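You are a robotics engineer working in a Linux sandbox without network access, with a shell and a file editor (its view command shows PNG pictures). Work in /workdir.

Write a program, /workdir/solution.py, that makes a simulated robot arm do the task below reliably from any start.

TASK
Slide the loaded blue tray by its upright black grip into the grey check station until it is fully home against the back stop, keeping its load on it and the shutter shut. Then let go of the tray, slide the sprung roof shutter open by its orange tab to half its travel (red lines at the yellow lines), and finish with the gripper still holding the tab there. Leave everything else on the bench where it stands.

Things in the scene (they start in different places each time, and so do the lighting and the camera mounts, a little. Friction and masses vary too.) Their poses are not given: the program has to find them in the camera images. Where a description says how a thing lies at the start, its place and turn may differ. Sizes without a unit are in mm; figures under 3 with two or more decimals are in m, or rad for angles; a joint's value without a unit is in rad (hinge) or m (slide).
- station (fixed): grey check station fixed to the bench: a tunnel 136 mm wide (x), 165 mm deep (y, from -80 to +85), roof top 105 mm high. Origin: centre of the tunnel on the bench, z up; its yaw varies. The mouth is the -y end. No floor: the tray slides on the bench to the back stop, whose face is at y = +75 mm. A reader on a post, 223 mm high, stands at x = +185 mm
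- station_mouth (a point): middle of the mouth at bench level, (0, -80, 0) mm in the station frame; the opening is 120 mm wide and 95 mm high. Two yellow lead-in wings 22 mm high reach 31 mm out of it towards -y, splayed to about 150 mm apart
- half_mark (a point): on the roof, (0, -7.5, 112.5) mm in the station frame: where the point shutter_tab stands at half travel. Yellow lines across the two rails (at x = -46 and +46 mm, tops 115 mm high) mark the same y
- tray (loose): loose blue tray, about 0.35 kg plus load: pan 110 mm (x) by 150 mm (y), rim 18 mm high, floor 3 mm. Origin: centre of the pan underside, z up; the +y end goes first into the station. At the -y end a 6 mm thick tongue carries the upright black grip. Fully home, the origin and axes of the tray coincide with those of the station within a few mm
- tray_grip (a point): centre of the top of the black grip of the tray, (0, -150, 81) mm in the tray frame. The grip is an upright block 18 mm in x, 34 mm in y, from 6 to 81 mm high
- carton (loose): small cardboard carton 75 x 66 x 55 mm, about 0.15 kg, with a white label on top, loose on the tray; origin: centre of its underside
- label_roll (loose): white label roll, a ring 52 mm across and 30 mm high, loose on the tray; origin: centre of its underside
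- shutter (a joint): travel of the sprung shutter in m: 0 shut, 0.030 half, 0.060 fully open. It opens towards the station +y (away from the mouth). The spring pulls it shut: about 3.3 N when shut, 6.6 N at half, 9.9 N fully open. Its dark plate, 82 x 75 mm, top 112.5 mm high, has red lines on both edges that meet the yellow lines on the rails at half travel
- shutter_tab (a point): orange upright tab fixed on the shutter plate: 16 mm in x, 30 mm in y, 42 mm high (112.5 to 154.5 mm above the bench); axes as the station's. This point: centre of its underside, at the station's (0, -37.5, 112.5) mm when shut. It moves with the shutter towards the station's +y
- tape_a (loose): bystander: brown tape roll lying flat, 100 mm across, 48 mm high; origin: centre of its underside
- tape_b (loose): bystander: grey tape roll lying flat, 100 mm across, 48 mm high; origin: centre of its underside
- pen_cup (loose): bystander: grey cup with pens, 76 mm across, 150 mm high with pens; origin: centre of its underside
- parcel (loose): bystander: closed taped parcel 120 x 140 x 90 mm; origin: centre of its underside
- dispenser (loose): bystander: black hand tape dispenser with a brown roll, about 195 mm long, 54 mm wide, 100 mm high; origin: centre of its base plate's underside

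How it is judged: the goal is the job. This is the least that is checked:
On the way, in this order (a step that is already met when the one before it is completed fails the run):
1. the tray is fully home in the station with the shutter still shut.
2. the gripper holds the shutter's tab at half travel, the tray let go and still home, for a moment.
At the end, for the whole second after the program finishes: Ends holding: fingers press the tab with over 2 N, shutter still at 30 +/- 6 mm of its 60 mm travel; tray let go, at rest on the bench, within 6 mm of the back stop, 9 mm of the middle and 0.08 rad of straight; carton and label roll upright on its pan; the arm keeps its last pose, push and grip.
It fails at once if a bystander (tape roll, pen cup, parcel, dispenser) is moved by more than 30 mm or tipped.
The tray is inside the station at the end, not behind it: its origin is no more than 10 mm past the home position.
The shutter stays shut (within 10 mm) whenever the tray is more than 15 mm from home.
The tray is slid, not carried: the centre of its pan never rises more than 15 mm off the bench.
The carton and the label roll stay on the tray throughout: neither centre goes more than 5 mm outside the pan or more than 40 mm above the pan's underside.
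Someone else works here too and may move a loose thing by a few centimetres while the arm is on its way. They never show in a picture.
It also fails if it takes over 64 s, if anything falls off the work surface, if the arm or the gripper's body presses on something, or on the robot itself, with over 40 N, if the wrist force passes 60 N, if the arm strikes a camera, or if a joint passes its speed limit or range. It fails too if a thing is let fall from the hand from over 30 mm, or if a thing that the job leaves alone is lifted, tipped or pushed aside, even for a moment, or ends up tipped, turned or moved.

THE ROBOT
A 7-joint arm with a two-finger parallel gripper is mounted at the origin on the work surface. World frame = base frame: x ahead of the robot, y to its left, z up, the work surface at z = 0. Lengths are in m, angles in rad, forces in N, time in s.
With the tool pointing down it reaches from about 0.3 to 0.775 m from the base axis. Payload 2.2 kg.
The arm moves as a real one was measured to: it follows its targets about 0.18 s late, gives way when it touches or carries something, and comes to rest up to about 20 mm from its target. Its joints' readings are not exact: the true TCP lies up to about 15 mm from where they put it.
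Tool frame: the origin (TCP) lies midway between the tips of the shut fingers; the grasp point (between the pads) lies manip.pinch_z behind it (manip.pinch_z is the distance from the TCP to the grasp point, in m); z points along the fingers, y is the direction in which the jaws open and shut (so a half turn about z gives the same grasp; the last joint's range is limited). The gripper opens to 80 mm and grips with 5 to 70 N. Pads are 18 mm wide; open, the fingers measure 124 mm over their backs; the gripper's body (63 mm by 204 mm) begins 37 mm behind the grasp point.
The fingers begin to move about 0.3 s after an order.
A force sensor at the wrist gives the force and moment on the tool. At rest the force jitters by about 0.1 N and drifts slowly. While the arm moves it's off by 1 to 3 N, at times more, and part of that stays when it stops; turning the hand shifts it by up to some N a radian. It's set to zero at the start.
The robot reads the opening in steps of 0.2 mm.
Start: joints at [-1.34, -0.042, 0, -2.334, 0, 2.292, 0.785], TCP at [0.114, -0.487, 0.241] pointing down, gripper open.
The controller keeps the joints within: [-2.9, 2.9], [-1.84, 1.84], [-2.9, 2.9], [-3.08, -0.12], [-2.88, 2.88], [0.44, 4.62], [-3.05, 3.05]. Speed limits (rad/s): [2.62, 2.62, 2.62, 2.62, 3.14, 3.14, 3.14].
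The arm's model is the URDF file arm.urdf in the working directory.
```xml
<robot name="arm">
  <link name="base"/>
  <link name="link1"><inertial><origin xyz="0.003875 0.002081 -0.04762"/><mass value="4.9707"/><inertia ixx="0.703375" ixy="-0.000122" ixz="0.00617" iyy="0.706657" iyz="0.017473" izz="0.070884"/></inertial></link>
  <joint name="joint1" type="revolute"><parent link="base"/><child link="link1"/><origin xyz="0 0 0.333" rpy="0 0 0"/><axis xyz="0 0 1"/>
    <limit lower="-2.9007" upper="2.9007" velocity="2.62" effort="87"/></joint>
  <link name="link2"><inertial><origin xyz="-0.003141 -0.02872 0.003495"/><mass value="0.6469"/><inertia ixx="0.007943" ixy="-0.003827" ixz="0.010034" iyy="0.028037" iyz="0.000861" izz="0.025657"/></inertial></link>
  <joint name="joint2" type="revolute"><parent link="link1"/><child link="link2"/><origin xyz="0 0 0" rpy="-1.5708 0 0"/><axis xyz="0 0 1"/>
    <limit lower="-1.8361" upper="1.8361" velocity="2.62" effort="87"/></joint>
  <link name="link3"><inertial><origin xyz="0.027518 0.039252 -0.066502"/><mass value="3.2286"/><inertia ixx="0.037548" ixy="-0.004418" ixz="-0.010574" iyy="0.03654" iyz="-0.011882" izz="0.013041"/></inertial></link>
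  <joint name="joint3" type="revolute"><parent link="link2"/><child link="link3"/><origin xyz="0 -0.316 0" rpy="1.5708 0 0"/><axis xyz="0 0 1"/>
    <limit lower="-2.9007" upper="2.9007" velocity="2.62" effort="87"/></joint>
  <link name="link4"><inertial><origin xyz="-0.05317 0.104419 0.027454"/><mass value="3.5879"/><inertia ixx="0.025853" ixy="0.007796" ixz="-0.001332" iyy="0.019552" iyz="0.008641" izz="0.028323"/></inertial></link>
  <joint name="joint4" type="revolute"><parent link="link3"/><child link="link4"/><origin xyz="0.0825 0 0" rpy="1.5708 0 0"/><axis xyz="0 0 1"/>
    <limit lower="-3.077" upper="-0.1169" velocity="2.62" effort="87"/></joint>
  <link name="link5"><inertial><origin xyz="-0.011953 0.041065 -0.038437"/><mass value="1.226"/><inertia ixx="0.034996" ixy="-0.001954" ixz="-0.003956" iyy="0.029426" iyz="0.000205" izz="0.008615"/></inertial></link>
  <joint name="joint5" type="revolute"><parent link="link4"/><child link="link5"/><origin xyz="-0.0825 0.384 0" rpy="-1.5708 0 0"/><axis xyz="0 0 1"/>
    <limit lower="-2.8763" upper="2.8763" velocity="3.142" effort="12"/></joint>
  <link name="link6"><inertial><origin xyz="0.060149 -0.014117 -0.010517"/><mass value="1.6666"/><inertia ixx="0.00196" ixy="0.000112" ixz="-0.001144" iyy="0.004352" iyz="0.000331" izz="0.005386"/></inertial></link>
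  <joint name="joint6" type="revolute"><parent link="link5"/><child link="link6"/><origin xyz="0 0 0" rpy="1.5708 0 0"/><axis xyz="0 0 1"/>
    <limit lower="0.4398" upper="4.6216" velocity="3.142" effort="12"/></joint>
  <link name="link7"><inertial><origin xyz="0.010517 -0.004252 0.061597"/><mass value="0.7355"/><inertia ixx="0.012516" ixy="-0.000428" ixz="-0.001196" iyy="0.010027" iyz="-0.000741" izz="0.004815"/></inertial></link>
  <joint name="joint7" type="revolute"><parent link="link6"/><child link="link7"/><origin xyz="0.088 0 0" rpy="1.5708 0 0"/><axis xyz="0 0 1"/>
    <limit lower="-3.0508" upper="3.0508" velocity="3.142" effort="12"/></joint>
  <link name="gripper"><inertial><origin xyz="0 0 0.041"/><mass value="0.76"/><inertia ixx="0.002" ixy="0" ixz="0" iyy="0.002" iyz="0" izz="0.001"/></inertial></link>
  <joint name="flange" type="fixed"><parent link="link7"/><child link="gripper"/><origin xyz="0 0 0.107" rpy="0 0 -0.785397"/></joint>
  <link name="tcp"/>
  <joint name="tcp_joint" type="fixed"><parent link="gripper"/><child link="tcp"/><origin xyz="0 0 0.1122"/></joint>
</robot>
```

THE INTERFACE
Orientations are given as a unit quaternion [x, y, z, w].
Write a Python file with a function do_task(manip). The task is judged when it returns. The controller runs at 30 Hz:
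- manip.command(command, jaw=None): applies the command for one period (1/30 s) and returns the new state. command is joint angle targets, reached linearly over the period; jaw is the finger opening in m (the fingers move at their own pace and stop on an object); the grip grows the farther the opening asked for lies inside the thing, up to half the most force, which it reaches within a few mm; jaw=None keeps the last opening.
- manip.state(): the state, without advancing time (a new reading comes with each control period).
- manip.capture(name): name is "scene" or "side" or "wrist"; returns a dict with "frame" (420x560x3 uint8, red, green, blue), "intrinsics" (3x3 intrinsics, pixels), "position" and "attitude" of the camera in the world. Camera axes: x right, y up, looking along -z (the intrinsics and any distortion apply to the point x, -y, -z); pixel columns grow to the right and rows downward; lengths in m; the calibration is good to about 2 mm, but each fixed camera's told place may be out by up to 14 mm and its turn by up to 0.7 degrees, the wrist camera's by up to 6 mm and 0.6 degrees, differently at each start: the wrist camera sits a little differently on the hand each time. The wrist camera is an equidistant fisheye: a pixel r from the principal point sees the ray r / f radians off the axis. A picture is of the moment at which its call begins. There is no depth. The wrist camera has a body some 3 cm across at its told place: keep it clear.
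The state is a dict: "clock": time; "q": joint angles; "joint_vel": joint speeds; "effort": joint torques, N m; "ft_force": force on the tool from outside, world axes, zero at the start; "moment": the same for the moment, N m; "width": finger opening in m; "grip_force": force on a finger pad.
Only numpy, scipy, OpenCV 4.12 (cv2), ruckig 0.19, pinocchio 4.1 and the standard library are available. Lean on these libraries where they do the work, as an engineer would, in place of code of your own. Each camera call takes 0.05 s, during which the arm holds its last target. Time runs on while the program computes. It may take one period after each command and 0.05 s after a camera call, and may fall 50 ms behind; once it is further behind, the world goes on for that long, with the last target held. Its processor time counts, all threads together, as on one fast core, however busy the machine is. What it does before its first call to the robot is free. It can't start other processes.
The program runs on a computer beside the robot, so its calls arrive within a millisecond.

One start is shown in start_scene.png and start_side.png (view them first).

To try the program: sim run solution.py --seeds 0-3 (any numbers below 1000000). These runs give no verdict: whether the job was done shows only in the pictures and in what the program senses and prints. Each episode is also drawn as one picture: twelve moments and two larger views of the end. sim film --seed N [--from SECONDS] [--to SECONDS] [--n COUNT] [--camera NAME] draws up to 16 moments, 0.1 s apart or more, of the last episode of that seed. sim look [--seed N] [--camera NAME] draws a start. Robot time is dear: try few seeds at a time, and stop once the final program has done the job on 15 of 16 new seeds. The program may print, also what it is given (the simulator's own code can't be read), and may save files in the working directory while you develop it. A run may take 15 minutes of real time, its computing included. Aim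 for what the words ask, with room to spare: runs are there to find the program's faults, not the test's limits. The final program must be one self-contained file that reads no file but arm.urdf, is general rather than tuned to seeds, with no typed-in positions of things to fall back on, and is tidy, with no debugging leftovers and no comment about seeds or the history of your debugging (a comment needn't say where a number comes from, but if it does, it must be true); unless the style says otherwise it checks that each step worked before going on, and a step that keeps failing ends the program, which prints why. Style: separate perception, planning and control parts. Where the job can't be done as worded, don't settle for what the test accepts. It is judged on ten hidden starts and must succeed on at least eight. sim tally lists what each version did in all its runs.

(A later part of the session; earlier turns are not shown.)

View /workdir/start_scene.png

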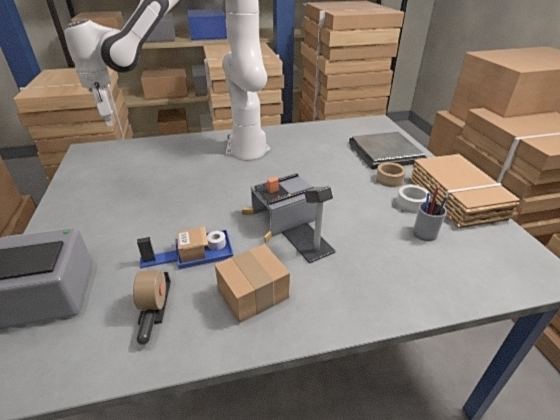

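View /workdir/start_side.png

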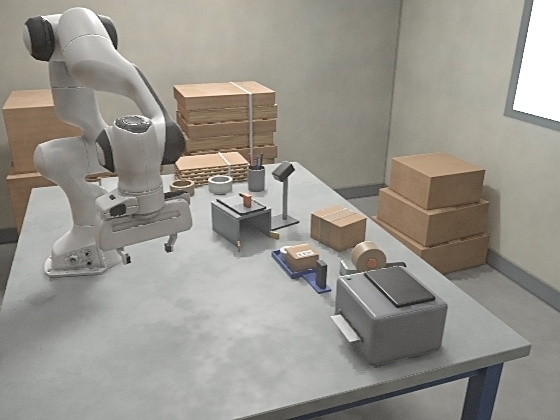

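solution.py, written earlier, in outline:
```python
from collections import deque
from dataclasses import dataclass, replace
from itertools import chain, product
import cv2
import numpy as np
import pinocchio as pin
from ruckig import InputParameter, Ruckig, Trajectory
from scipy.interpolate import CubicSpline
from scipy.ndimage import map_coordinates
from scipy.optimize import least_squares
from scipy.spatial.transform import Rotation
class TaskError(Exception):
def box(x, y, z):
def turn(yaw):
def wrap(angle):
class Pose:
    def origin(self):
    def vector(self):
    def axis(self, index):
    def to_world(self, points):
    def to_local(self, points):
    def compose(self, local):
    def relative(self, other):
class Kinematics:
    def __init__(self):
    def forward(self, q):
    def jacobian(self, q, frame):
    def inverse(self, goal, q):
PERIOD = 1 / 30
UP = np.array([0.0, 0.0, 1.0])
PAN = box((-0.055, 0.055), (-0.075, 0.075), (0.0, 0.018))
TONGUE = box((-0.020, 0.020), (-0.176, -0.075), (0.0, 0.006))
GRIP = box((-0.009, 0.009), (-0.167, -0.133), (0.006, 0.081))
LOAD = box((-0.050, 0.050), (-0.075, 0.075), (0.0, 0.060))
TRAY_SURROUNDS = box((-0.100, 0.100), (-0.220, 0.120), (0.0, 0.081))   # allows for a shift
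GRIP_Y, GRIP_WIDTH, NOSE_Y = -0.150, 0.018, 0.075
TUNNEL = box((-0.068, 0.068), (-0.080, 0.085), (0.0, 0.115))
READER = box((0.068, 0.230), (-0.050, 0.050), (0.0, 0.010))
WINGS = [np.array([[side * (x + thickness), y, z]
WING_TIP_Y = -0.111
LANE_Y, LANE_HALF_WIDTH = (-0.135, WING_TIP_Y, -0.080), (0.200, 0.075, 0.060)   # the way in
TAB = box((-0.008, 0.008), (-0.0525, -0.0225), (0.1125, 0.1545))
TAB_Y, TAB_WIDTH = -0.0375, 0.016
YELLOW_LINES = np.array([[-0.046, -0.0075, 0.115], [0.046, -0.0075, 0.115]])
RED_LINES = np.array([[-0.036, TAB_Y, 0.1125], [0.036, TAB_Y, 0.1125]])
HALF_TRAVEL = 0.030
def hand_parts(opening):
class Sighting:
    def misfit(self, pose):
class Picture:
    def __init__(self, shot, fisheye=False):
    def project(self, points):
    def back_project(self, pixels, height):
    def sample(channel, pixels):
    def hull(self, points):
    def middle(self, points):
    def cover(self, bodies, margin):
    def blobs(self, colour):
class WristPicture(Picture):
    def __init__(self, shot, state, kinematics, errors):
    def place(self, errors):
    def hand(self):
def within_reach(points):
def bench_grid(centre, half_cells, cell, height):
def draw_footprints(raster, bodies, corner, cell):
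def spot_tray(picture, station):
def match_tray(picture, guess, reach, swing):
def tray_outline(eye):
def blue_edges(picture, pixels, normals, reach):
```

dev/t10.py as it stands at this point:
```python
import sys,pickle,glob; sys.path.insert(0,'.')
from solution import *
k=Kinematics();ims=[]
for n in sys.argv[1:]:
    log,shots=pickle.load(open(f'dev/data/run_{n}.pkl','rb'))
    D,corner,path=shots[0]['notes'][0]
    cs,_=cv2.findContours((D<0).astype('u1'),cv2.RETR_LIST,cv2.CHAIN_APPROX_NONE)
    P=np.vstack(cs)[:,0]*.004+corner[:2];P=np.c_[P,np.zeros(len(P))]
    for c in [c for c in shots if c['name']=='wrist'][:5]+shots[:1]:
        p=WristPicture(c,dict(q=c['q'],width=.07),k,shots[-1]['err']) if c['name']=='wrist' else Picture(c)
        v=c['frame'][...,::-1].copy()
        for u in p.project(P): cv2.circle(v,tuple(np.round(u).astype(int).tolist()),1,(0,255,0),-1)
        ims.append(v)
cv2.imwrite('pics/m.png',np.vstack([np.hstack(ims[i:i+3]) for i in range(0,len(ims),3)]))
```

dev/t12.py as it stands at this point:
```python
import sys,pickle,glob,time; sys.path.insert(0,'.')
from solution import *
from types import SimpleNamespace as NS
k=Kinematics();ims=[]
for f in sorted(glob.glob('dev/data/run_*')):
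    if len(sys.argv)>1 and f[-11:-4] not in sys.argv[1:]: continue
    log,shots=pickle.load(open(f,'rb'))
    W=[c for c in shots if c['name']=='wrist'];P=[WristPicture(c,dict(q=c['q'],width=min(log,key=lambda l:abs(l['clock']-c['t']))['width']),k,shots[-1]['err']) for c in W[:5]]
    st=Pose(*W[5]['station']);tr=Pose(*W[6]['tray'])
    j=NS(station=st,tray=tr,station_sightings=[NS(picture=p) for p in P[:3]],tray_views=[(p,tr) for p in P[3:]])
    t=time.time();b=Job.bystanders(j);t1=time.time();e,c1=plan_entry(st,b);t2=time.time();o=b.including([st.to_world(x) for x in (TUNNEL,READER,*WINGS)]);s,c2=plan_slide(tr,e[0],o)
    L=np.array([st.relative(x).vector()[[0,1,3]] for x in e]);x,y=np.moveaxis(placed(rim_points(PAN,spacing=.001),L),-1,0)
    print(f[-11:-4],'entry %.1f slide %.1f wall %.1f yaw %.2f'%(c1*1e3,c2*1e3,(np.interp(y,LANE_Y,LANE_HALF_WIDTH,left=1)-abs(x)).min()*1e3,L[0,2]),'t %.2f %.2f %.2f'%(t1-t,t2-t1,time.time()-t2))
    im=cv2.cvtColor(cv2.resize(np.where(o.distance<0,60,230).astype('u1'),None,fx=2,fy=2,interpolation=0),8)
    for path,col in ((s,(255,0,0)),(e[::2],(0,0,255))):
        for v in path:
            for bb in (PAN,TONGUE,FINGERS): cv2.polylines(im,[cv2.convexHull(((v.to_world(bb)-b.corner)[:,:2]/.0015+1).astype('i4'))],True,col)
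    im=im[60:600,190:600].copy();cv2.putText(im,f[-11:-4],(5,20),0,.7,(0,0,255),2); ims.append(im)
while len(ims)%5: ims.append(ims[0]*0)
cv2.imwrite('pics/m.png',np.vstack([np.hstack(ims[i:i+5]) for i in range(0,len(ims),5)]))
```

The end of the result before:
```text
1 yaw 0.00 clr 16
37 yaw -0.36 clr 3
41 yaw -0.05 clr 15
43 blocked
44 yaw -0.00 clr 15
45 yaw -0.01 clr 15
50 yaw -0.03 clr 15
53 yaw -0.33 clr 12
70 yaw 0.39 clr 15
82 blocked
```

```bash
cd /workdir; sim run dev/traced.py --seeds 37,53,43
```

```text
seed 37: ran (41.04 s, 0.69 s of it while the program computed)
  peaks (forces smoothed over 0.04 s; joint_speed as a share of its limit): {'wrist_N': 8.74, 'joint_speed': 0.57}
  printed:
       hold [   0.3 -151.2   65.5   -0.6] tray@st [ -63.2 -249.8   -0.9 -156.7]
     15.1 s: sliding the tray to the mouth, 15 mm clear of other things
       hold [   0.3 -151.2   65.6   -1. ] tray@st [ -21.1 -202.8   -0.9 -120.1]
     29.1 s: the tray met the back stop +3.6 mm from where expected
     31.6 s: the tray lies +0.1 mm across, +0.5 mm along and -0.007 rad from home
     39.6 s: holding the shutter at 31.1 mm
       cal [ -0.    0.4   7.5  -7.4  14.4 -13.4  -0.8   0.9  -1.8  -0.5  -3.6   2.1   0.2] 3
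       dev/data/run_1355374.pkl
seed 53: ran (42.66 s, 0.71 s of it while the program computed)
  peaks (forces smoothed over 0.04 s; joint_speed as a share of its limit): {'wrist_N': 9.53, 'joint_speed': 0.57}
  printed:
       hold [  -0.3 -151.    64.2   -1. ] tray@st [-165.3 -242.6   -0.6   23.5]
     15.7 s: sliding the tray to the mouth, 6 mm clear of other things
       hold [  -0.2 -151.4   63.8   -2.1] tray@st [ -34.5 -201.2    0.5 -251.9]
     30.7 s: the tray met the back stop +0.9 mm from where expected
     33.2 s: the tray lies +0.2 mm across, -0.1 mm along and -0.005 rad from home
     41.2 s: holding the shutter at 30.2 mm
       cal [-0.  -2.1 11.4 -7.5 17.1 -6.4  2.9  1.  -0.3  1.7 -2.   0.5  1. ] 3
       dev/data/run_1346545.pkl
seed 43: ran (18.16 s, 0.78 s of it while the program computed)
  peaks (forces smoothed over 0.04 s; joint_speed as a share of its limit): {'wrist_N': 1.08, 'joint_speed': 0.56}
  printed:
       hold [   0.5 -151.3   65.1   -0.2] tray@st [-180.3 -361.5   -1.  -469. ]
     16.0 s: stopped: a bystander blocks every way into the station
       cal [ -0.    5.3   9.1  -6.9  16.8 -11.9   0.7   0.3   2.4   3.1  -3.2  -2.7  -0.8] 3
       dev/data/run_1340504.pkl
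seed 37 drawn, picture: /workdir/pics/film_20_37.png
seed 43 drawn, picture: /workdir/pics/film_20_43.png
seed 53 drawn, picture: /workdir/pics/film_20_53.png
3 run
```

```bash
cd /workdir; sed -e 's/;e,c1=plan_entry(st,b)/;e,c1=PE(st,b)/; s/s,c2=plan_slide/s,c2=PS/; s/W\[6\]\[.tray.\]/W[6]["tray"]/' dev/t12.py > dev/t12b.py
sed -i "s/^k=Kinematics();ims=\[\]/k=Kinematics();ims=[]\nimport inspect,re\nfor nm,fn in (('PE',plan_entry),('PS',plan_slide)): exec(re.sub(r'raise TaskError.*','pass',inspect.getsource(fn)).replace(fn.__name__,nm))/" dev/t12b.py
python3 dev/t12b.py 1355374 1346545 1340504; cp pics/m.png pics/a.png; python3 dev/t10.py 2>/dev/null
python3 - <<'E'
import cv2,pickle,numpy as np
ims=[]
for n in ('1355374','1346545','1340504'):
    log,shots=pickle.load(open(f'dev/data/run_{n}.pkl','rb'))
    S=[c for c in shots if c['name']=='scene'];a,b=S[0]['frame'],S[-1]['frame']
    ims.append(cv2.resize(np.dstack([cv2.cvtColor(x,7) for x in (a,a,b)])[160:380,100:440],None,fx=2,fy=2))
    F=np.array([np.linalg.norm(l['F']) for l in log]);t=np.array([l['clock'] for l in log]);print(n,[round(F[(t>i)&(t<=i+1)].max(),1).item() for i in range(15,int(t[-1]))])
a=cv2.imread('pics/a.png')[:,:2040]
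cv2.imwrite('pics/m.png',np.vstack([a,np.hstack(ims)]))
E
```

View /workdir/pics/m.png

```text
1340504 entry 3.0 slide 1.2 wall -2.1 yaw -0.32 t 0.16 0.74 0.02
1346545 entry 14.9 slide 5.5 wall 1.8 yaw -0.26 t 0.10 0.76 0.03
1355374 entry 13.0 slide 14.6 wall 1.5 yaw -0.12 t 0.13 0.76 0.06
1355374 [0.7, 2.2, 1.9, 2.0, 1.6, 1.9, 1.7, 2.0, 2.1, 1.9, 1.6, 3.2, 9.0, 4.2, 5.1, 1.5, 1.4, 1.5, 1.2, 0.8, 1.8, 6.4, 6.8, 7.2]
1346545 [1.1, 2.3, 2.3, 1.9, 1.7, 2.3, 2.1, 1.9, 2.3, 2.0, 1.9, 2.2, 2.0, 6.0, 9.3, 3.4, 3.5, 1.1, 1.1, 0.9, 0.9, 0.8, 6.0, 7.1, 7.3, 7.7]
1340504 []
```

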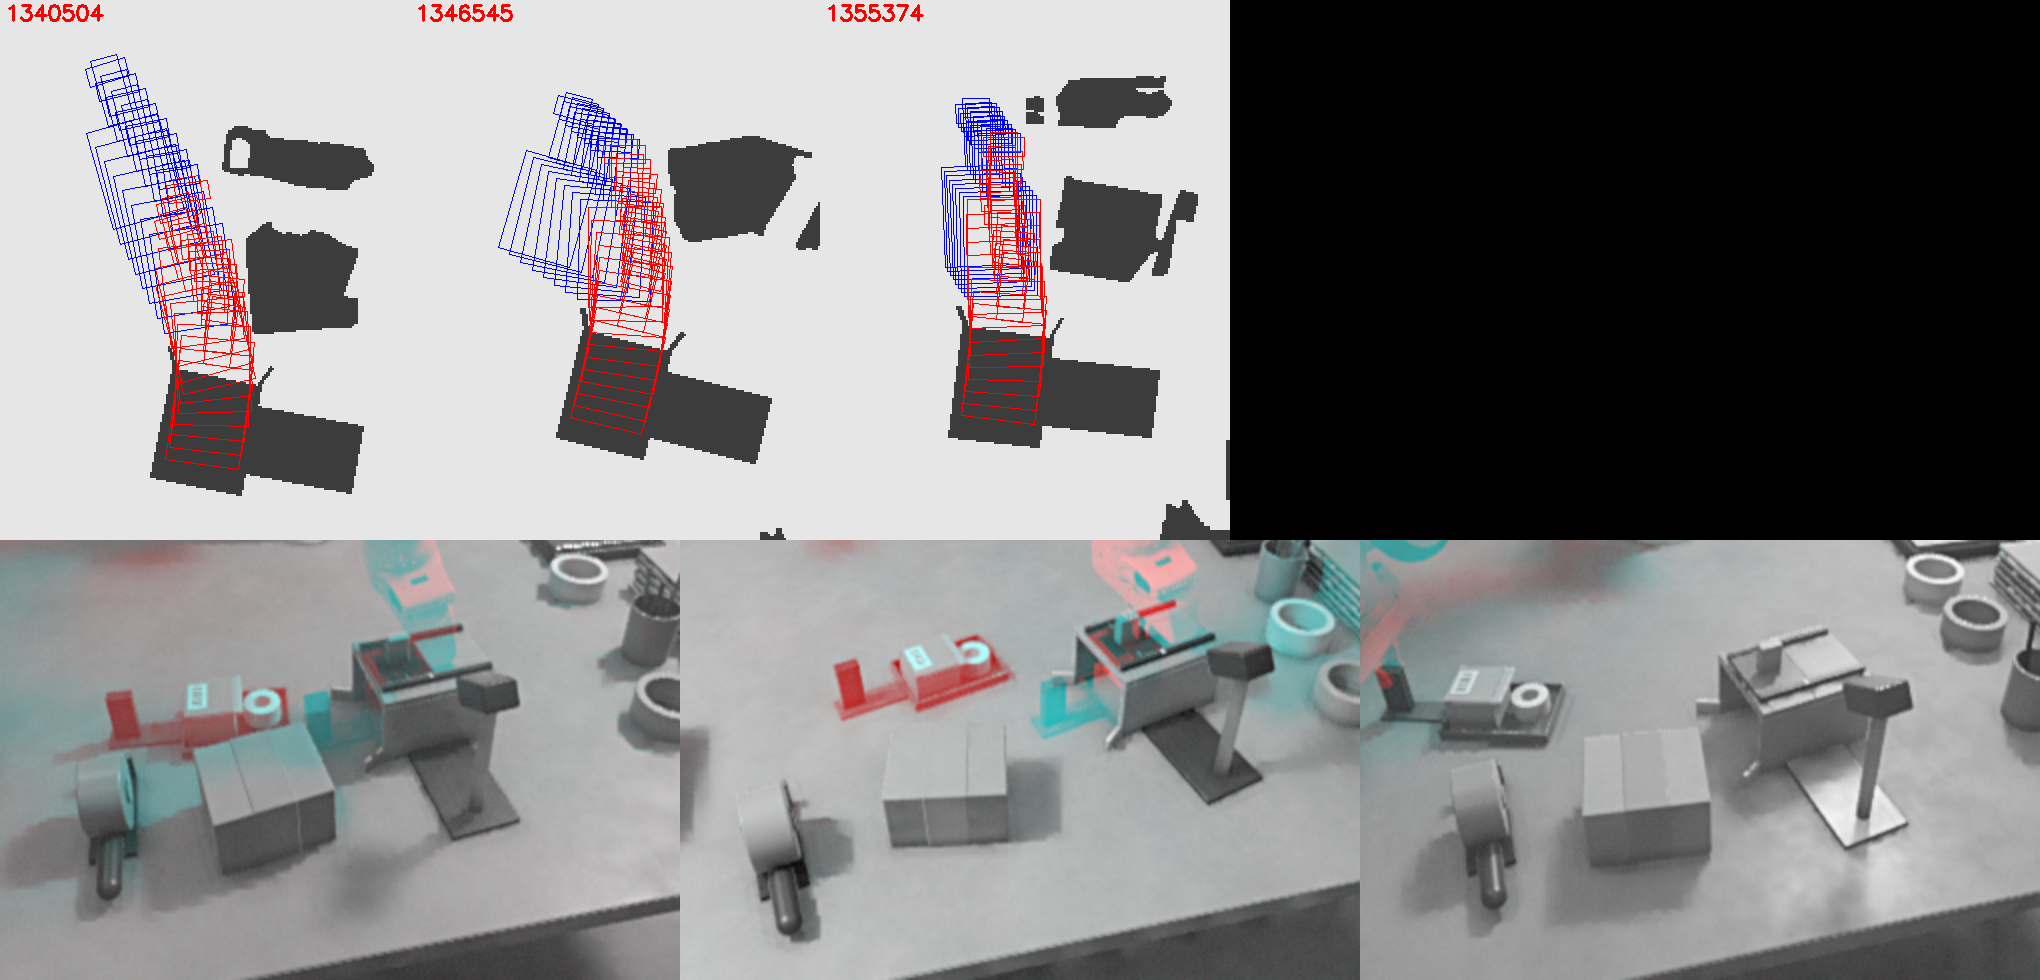

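```bash
cd /workdir; python3 - <<'E'
import ast,re
s=open('solution.py').read();t=ast.parse(s)
names=[n.name for n in ast.walk(t) if isinstance(n,(ast.FunctionDef,ast.ClassDef))]+[n.id for n in ast.walk(t) if isinstance(n,ast.Name) and isinstance(n.ctx,ast.Store)]+[a.name for n in ast.walk(t) if isinstance(n,ast.ImportFrom) for a in n.names]
print('used once:',{n for n in names if len(re.findall(r'\b%s\b'%n,s))<2}, 'long:',[l for l in s.split('\n') if len(l)>110])
E
sim run solution.py --seeds 5000-5007
```

```text
used once: {'do_task'} long: []
seed 5000: ran (37.99 s, 0.12 s of it while the program computed)
  peaks (forces smoothed over 0.04 s; joint_speed as a share of its limit): {'wrist_N': 9.36, 'joint_speed': 0.62}
  printed:
     13.0 s: sliding the tray to the mouth, 26 mm clear of other things
     24.1 s: the tray met the back stop +2.3 mm from where expected
     26.7 s: the tray lies +0.3 mm across, +0.9 mm along and -0.002 rad from home
     36.6 s: holding the shutter at 28.9 mm
seed 5001: ran (36.23 s, 0.05 s of it while the program computed)
  peaks (forces smoothed over 0.04 s; joint_speed as a share of its limit): {'wrist_N': 9.84, 'joint_speed': 0.59}
  printed:
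     13.1 s: sliding the tray to the mouth, 21 mm clear of other things
     24.3 s: the tray met the back stop +0.1 mm from where expected
     26.9 s: the tray lies +0.4 mm across, -0.0 mm along and -0.003 rad from home
     34.9 s: holding the shutter at 30.8 mm
seed 5002: ran (36.73 s, 0.16 s of it while the program computed)
  peaks (forces smoothed over 0.04 s; joint_speed as a share of its limit): {'wrist_N': 9.77, 'joint_speed': 0.65}
  printed:
     15.5 s: sliding the tray to the mouth, 26 mm clear of other things
     26.3 s: the tray met the back stop +0.0 mm from where expected
     29.0 s: the tray lies +0.7 mm across, +0.6 mm along and +0.000 rad from home
     35.4 s: holding the shutter at 28.9 mm
seed 5003: ran (32.86 s, 0.19 s of it while the program computed)
  peaks (forces smoothed over 0.04 s; joint_speed as a share of its limit): {'wrist_N': 9.61, 'joint_speed': 0.63}
  printed:
     12.5 s: sliding the tray to the mouth, 27 mm clear of other things
     21.9 s: the tray met the back stop +1.4 mm from where expected
     24.7 s: the tray lies +1.7 mm across, +0.1 mm along and -0.004 rad from home
     31.5 s: holding the shutter at 28.8 mm
seed 5004: ran (35.1 s, 0.13 s of it while the program computed)
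  peaks (forces smoothed over 0.04 s; joint_speed as a share of its limit): {'wrist_N': 9.08, 'joint_speed': 0.61}
  printed:
     13.7 s: sliding the tray to the mouth, 27 mm clear of other things
     24.4 s: the tray met the back stop +2.3 mm from where expected
     27.0 s: the tray lies +0.7 mm across, +0.8 mm along and -0.003 rad from home
     33.8 s: holding the shutter at 28.5 mm
seed 5005: ran (36.63 s, 0.11 s of it while the program computed)
  peaks (forces smoothed over 0.04 s; joint_speed as a share of its limit): {'wrist_N': 9.22, 'joint_speed': 0.6}
  printed:
     13.3 s: sliding the tray to the mouth, 20 mm clear of other things
     24.4 s: the tray met the back stop +0.5 mm from where expected
     27.0 s: the tray lies -0.3 mm across, +0.2 mm along and +0.003 rad from home
     35.3 s: holding the shutter at 29.5 mm
seed 5006: ran (36.12 s, 0.15 s of it while the program computed)
  peaks (forces smoothed over 0.04 s; joint_speed as a share of its limit): {'wrist_N': 8.91, 'joint_speed': 0.59}
  printed:
     14.7 s: sliding the tray to the mouth, 27 mm clear of other things
     25.9 s: the tray met the back stop +1.6 mm from where expected
     28.5 s: the tray lies +0.2 mm across, -0.3 mm along and -0.005 rad from home
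     34.8 s: holding the shutter at 28.6 mm
seed 5007: ran (38.61 s, 0.12 s of it while the program computed)
  peaks (forces smoothed over 0.04 s; joint_speed as a share of its limit): {'wrist_N': 9.93, 'joint_speed': 0.58}
  printed:
     14.2 s: sliding the tray to the mouth, 23 mm clear of other things
     24.1 s: the tray met the back stop +2.0 mm from where expected
     26.6 s: the tray lies +0.8 mm across, +0.4 mm along and -0.006 rad from home
     37.3 s: holding the shutter at 30.2 mm
seed 5000 drawn, picture: /workdir/pics/film_28_5000.png
seed 5001 drawn, picture: /workdir/pics/film_28_5001.png
seed 5002 drawn, picture: /workdir/pics/film_28_5002.png
seed 5003 drawn, picture: /workdir/pics/film_28_5003.png
seed 5004 drawn, picture: /workdir/pics/film_28_5004.png
seed 5005 drawn, picture: /workdir/pics/film_28_5005.png
seed 5006 drawn, picture: /workdir/pics/film_28_5006.png
seed 5007 drawn, picture: /workdir/pics/film_28_5007.png
8 run
```

```bash
cd /workdir; sim run solution.py --seeds 5008-5015 | grep -v drawn; python3 - <<'E'
import cv2,glob,numpy as np
T=[]
for s in range(5000,5016):
    f=cv2.imread(glob.glob(f'pics/film_*_{s}.png')[0]); g=lambda x:cv2.cvtColor(x,6)
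    a,b=g(f[0:225,0:300]),g(f[450:675,900:1200])
    ov=cv2.resize(np.dstack([a,a,b])[65:205,40:270],(370,225),interpolation=cv2.INTER_CUBIC)
    w=f[675+200:675+380,160:440]; w=cv2.resize(w,(350,225))
    sd=cv2.resize(f[675+150:675+300,600+220:600+400],(270,225),interpolation=cv2.INTER_CUBIC)
    t=np.hstack([ov,w,sd]);cv2.putText(t,str(s),(5,18),0,.6,(0,255,255),2);T.append(t)
cv2.imwrite('pics/m.png',np.vstack([np.hstack(T[i:i+2]) for i in range(0,16,2)]))
E
```

View /workdir/pics/m.png

```text
seed 5008: ran (43.38 s, 0.62 s of it while the program computed)
  peaks (forces smoothed over 0.04 s; joint_speed as a share of its limit): {'wrist_N': 8.82, 'joint_speed': 0.57}
  printed:
     14.4 s: sliding the tray to the mouth, 10 mm clear of other things
     31.0 s: the tray met the back stop +1.0 mm from where expected
     33.5 s: the tray lies +0.4 mm across, -0.2 mm along and -0.002 rad from home
     42.0 s: holding the shutter at 30.1 mm
seed 5009: ran (36.23 s, 0.12 s of it while the program computed)
  peaks (forces smoothed over 0.04 s; joint_speed as a share of its limit): {'wrist_N': 10.66, 'joint_speed': 0.63}
  printed:
     13.6 s: sliding the tray to the mouth, 28 mm clear of other things
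     25.5 s: the tray met the back stop +0.2 mm from where expected
     28.1 s: the tray lies +1.5 mm across, +0.5 mm along and -0.002 rad from home
     34.9 s: holding the shutter at 28.5 mm
seed 5010: ran (33.15 s, 0.05 s of it while the program computed)
  peaks (forces smoothed over 0.04 s; joint_speed as a share of its limit): {'wrist_N': 9.6, 'joint_speed': 0.68}
  printed:
     12.9 s: sliding the tray to the mouth, 26 mm clear of other things
     22.2 s: the tray met the back stop -0.2 mm from where expected
     25.0 s: the tray lies +0.0 mm across, +0.4 mm along and +0.003 rad from home
     31.8 s: holding the shutter at 28.6 mm
seed 5011: ran (35.23 s, 0.07 s of it while the program computed)
  peaks (forces smoothed over 0.04 s; joint_speed as a share of its limit): {'wrist_N': 9.59, 'joint_speed': 0.63}
  printed:
     13.1 s: sliding the tray to the mouth, 26 mm clear of other things
     23.3 s: the tray met the back stop +0.5 mm from where expected
     25.9 s: the tray lies +0.8 mm across, +0.4 mm along and -0.004 rad from home
     33.9 s: holding the shutter at 30.8 mm
seed 5012: ran (35.72 s, 0.17 s of it while the program computed)
  peaks (forces smoothed over 0.04 s; joint_speed as a share of its limit): {'wrist_N': 8.92, 'joint_speed': 0.63}
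  printed:
     12.7 s: sliding the tray to the mouth, 26 mm clear of other things
     22.7 s: the tray met the back stop +2.7 mm from where expected
     25.3 s: the tray lies -0.1 mm across, +0.4 mm along and -0.004 rad from home
     34.4 s: holding the shutter at 29.8 mm
seed 5013: ran (37.0 s, 0.07 s of it while the program computed)
  peaks (forces smoothed over 0.04 s; joint_speed as a share of its limit): {'wrist_N': 9.2, 'joint_speed': 0.6}
  printed:
     14.8 s: sliding the tray to the mouth, 27 mm clear of other things
     26.2 s: the tray met the back stop +2.5 mm from where expected
     28.9 s: the tray lies -0.0 mm across, +0.5 mm along and -0.001 rad from home
     35.6 s: holding the shutter at 28.6 mm
seed 5014: ran (43.83 s, 0.63 s of it while the program computed)
  peaks (forces smoothed over 0.04 s; joint_speed as a share of its limit): {'wrist_N': 9.05, 'joint_speed': 0.58}
  printed:
     15.4 s: sliding the tray to the mouth, 15 mm clear of other things
     33.2 s: the tray met the back stop +0.8 mm from where expected
     35.8 s: the tray lies +0.2 mm across, +0.2 mm along and -0.003 rad from home
     42.5 s: holding the shutter at 28.7 mm
seed 5015: ran (33.77 s, 0.14 s of it while the program computed)
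  peaks (forces smoothed over 0.04 s; joint_speed as a share of its limit): {'wrist_N': 10.5, 'joint_speed': 0.66}
  printed:
     13.4 s: sliding the tray to the mouth, 27 mm clear of other things
     22.9 s: the tray met the back stop -0.3 mm from where expected
     25.6 s: the tray lies +0.1 mm across, +0.4 mm along and +0.001 rad from home
     32.4 s: holding the shutter at 29.2 mm
8 run
```

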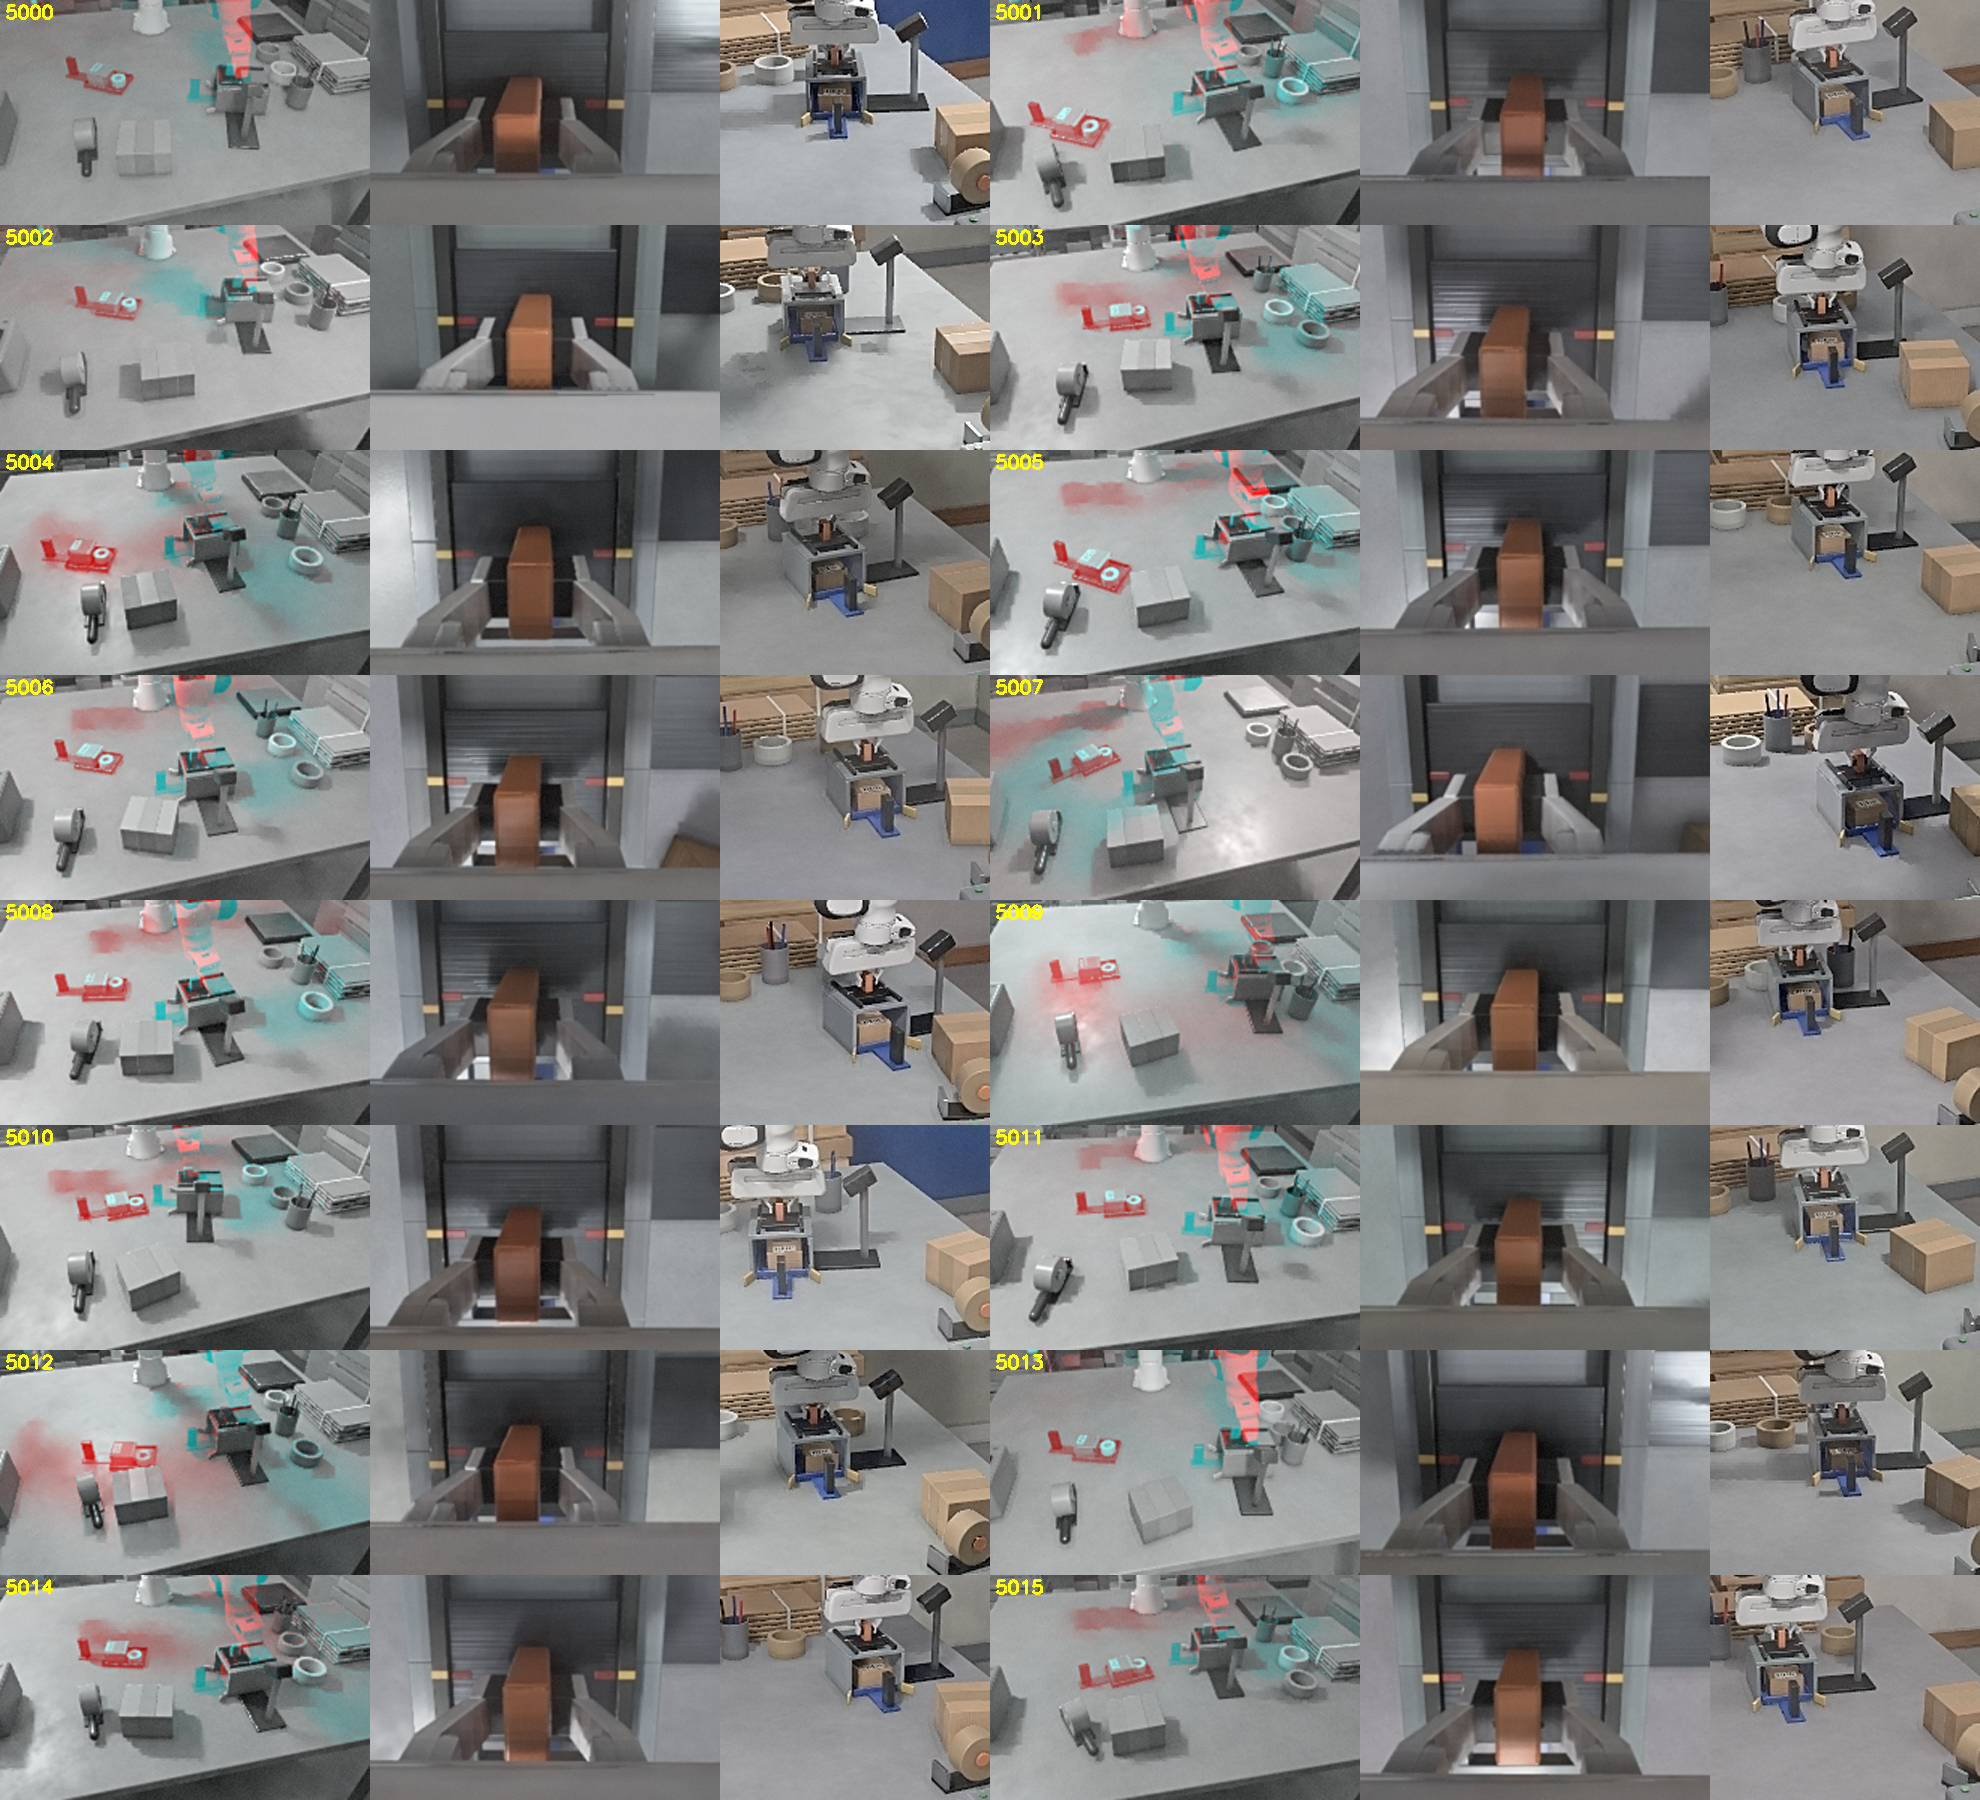

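```bash
cd /workdir; sim run dev/traced.py --seeds 5007,5012 | tee /tmp/o; cat > dev/t14.py <<'E'
import sys,pickle,glob; sys.path.insert(0,'.')
from solution import *
np.set_printoptions(precision=1,suppress=True,linewidth=200)
k=Kinematics();ims=[]
for f in sys.argv[1:]:
    log,shots=pickle.load(open(f,'rb'))
    for c in shots:
        l=min(log,key=lambda l:abs(l['clock']-c['t']))
        if c['name']!='wrist' or l['width']>.017: continue
        p=WristPicture(c,dict(q=c['q'],width=l['width']),k,c['err']);st=Pose(*c['station'])
        print(f,round(c['t'],1),'hand',st.to_local(l['tcp'])*1000,'F',l['F'],'travel',shutter_travel(p,st))
        v=c['frame'][...,::-1].copy();w=v.copy()
        w[(p.redness>.038)&(p.warmth>.02)&(p.redness>.7*p.warmth)]=(0,0,255);w[(p.redness<-.01)&(p.warmth>.05)]=(0,255,255)
        ims.append(cv2.resize(np.vstack([v[230:380,100:460],w[230:380,100:460]]),None,fx=1.5,fy=1.5))
while len(ims)%3: ims.append(ims[0]*0)
cv2.imwrite('pics/m.png',np.vstack([np.hstack(ims[i:i+3]) for i in range(0,len(ims),3)]))
E
python3 dev/t14.py $(grep -o 'dev/data/run_[0-9]*.pkl' /tmp/o)
```

View /workdir/pics/m.png

```text
seed 5007: ran (36.12 s, 0.2 s of it while the program computed)
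  peaks (forces smoothed over 0.04 s; joint_speed as a share of its limit): {'wrist_N': 9.98, 'joint_speed': 0.58}
  printed:
       hold [  -0.1 -151.    65.4    0.1] tray@st [-186.2 -244.5   -0.8  394.3]
     14.2 s: sliding the tray to the mouth, 23 mm clear of other things
       hold [  -0.4 -151.2   65.    -4. ] tray@st [   0.5 -203.9    0.3    4.4]
     24.1 s: the tray met the back stop +2.0 mm from where expected
     26.7 s: the tray lies +0.7 mm across, +0.3 mm along and -0.007 rad from home
     34.7 s: holding the shutter at 31.0 mm
       cal [ 0.   0.3  8.1 -7.7 20.8 -5.2  6.1  5.9 -1.8  1.3  0.3  1.9  1.3] 3
       dev/data/run_1334659.pkl
seed 5012: ran (35.79 s, 0.14 s of it while the program computed)
  peaks (forces smoothed over 0.04 s; joint_speed as a share of its limit): {'wrist_N': 8.86, 'joint_speed': 0.63}
  printed:
       hold [   1.  -150.8   66.3    3.6] tray@st [  26.1 -358.3   -1.5 -219.7]
     12.7 s: sliding the tray to the mouth, 26 mm clear of other things
       hold [   0.9 -150.9   66.3    1.5] tray@st [  -1.1 -204.2   -1.8    3.9]
     22.7 s: the tray met the back stop +2.7 mm from where expected
     25.2 s: the tray lies -0.0 mm across, +0.5 mm along and -0.004 rad from home
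     34.3 s: holding the shutter at 29.8 mm
       cal [ -0.    0.9  -1.2  -4.1  18.3 -15.7   4.2   1.5  -2.1  -1.    2.7  -0.6   1. ] 3
       dev/data/run_1330173.pkl
seed 5007 drawn, picture: /workdir/pics/film_38_5007.png
seed 5012 drawn, picture: /workdir/pics/film_38_5012.png
2 run
dev/data/run_1334659.pkl 33.5 hand [ -1.8  -8.5 128.9] F [-2.6 -7.   0. ] travel 0.028384684233523354
dev/data/run_1334659.pkl 34.7 hand [ -1.9  -6.  128.9] F [-2.4 -7.3 -0.1] travel 0.030971442934906987
dev/data/run_1330173.pkl 32.0 hand [  0.4  -8.5 128.8] F [-1.5 -6.7 -2. ] travel 0.021984184914402797
dev/data/run_1330173.pkl 34.3 hand [  0.4  -0.6 128.9] F [-2.6 -7.6 -2.6] travel 0.029818594568230047
```

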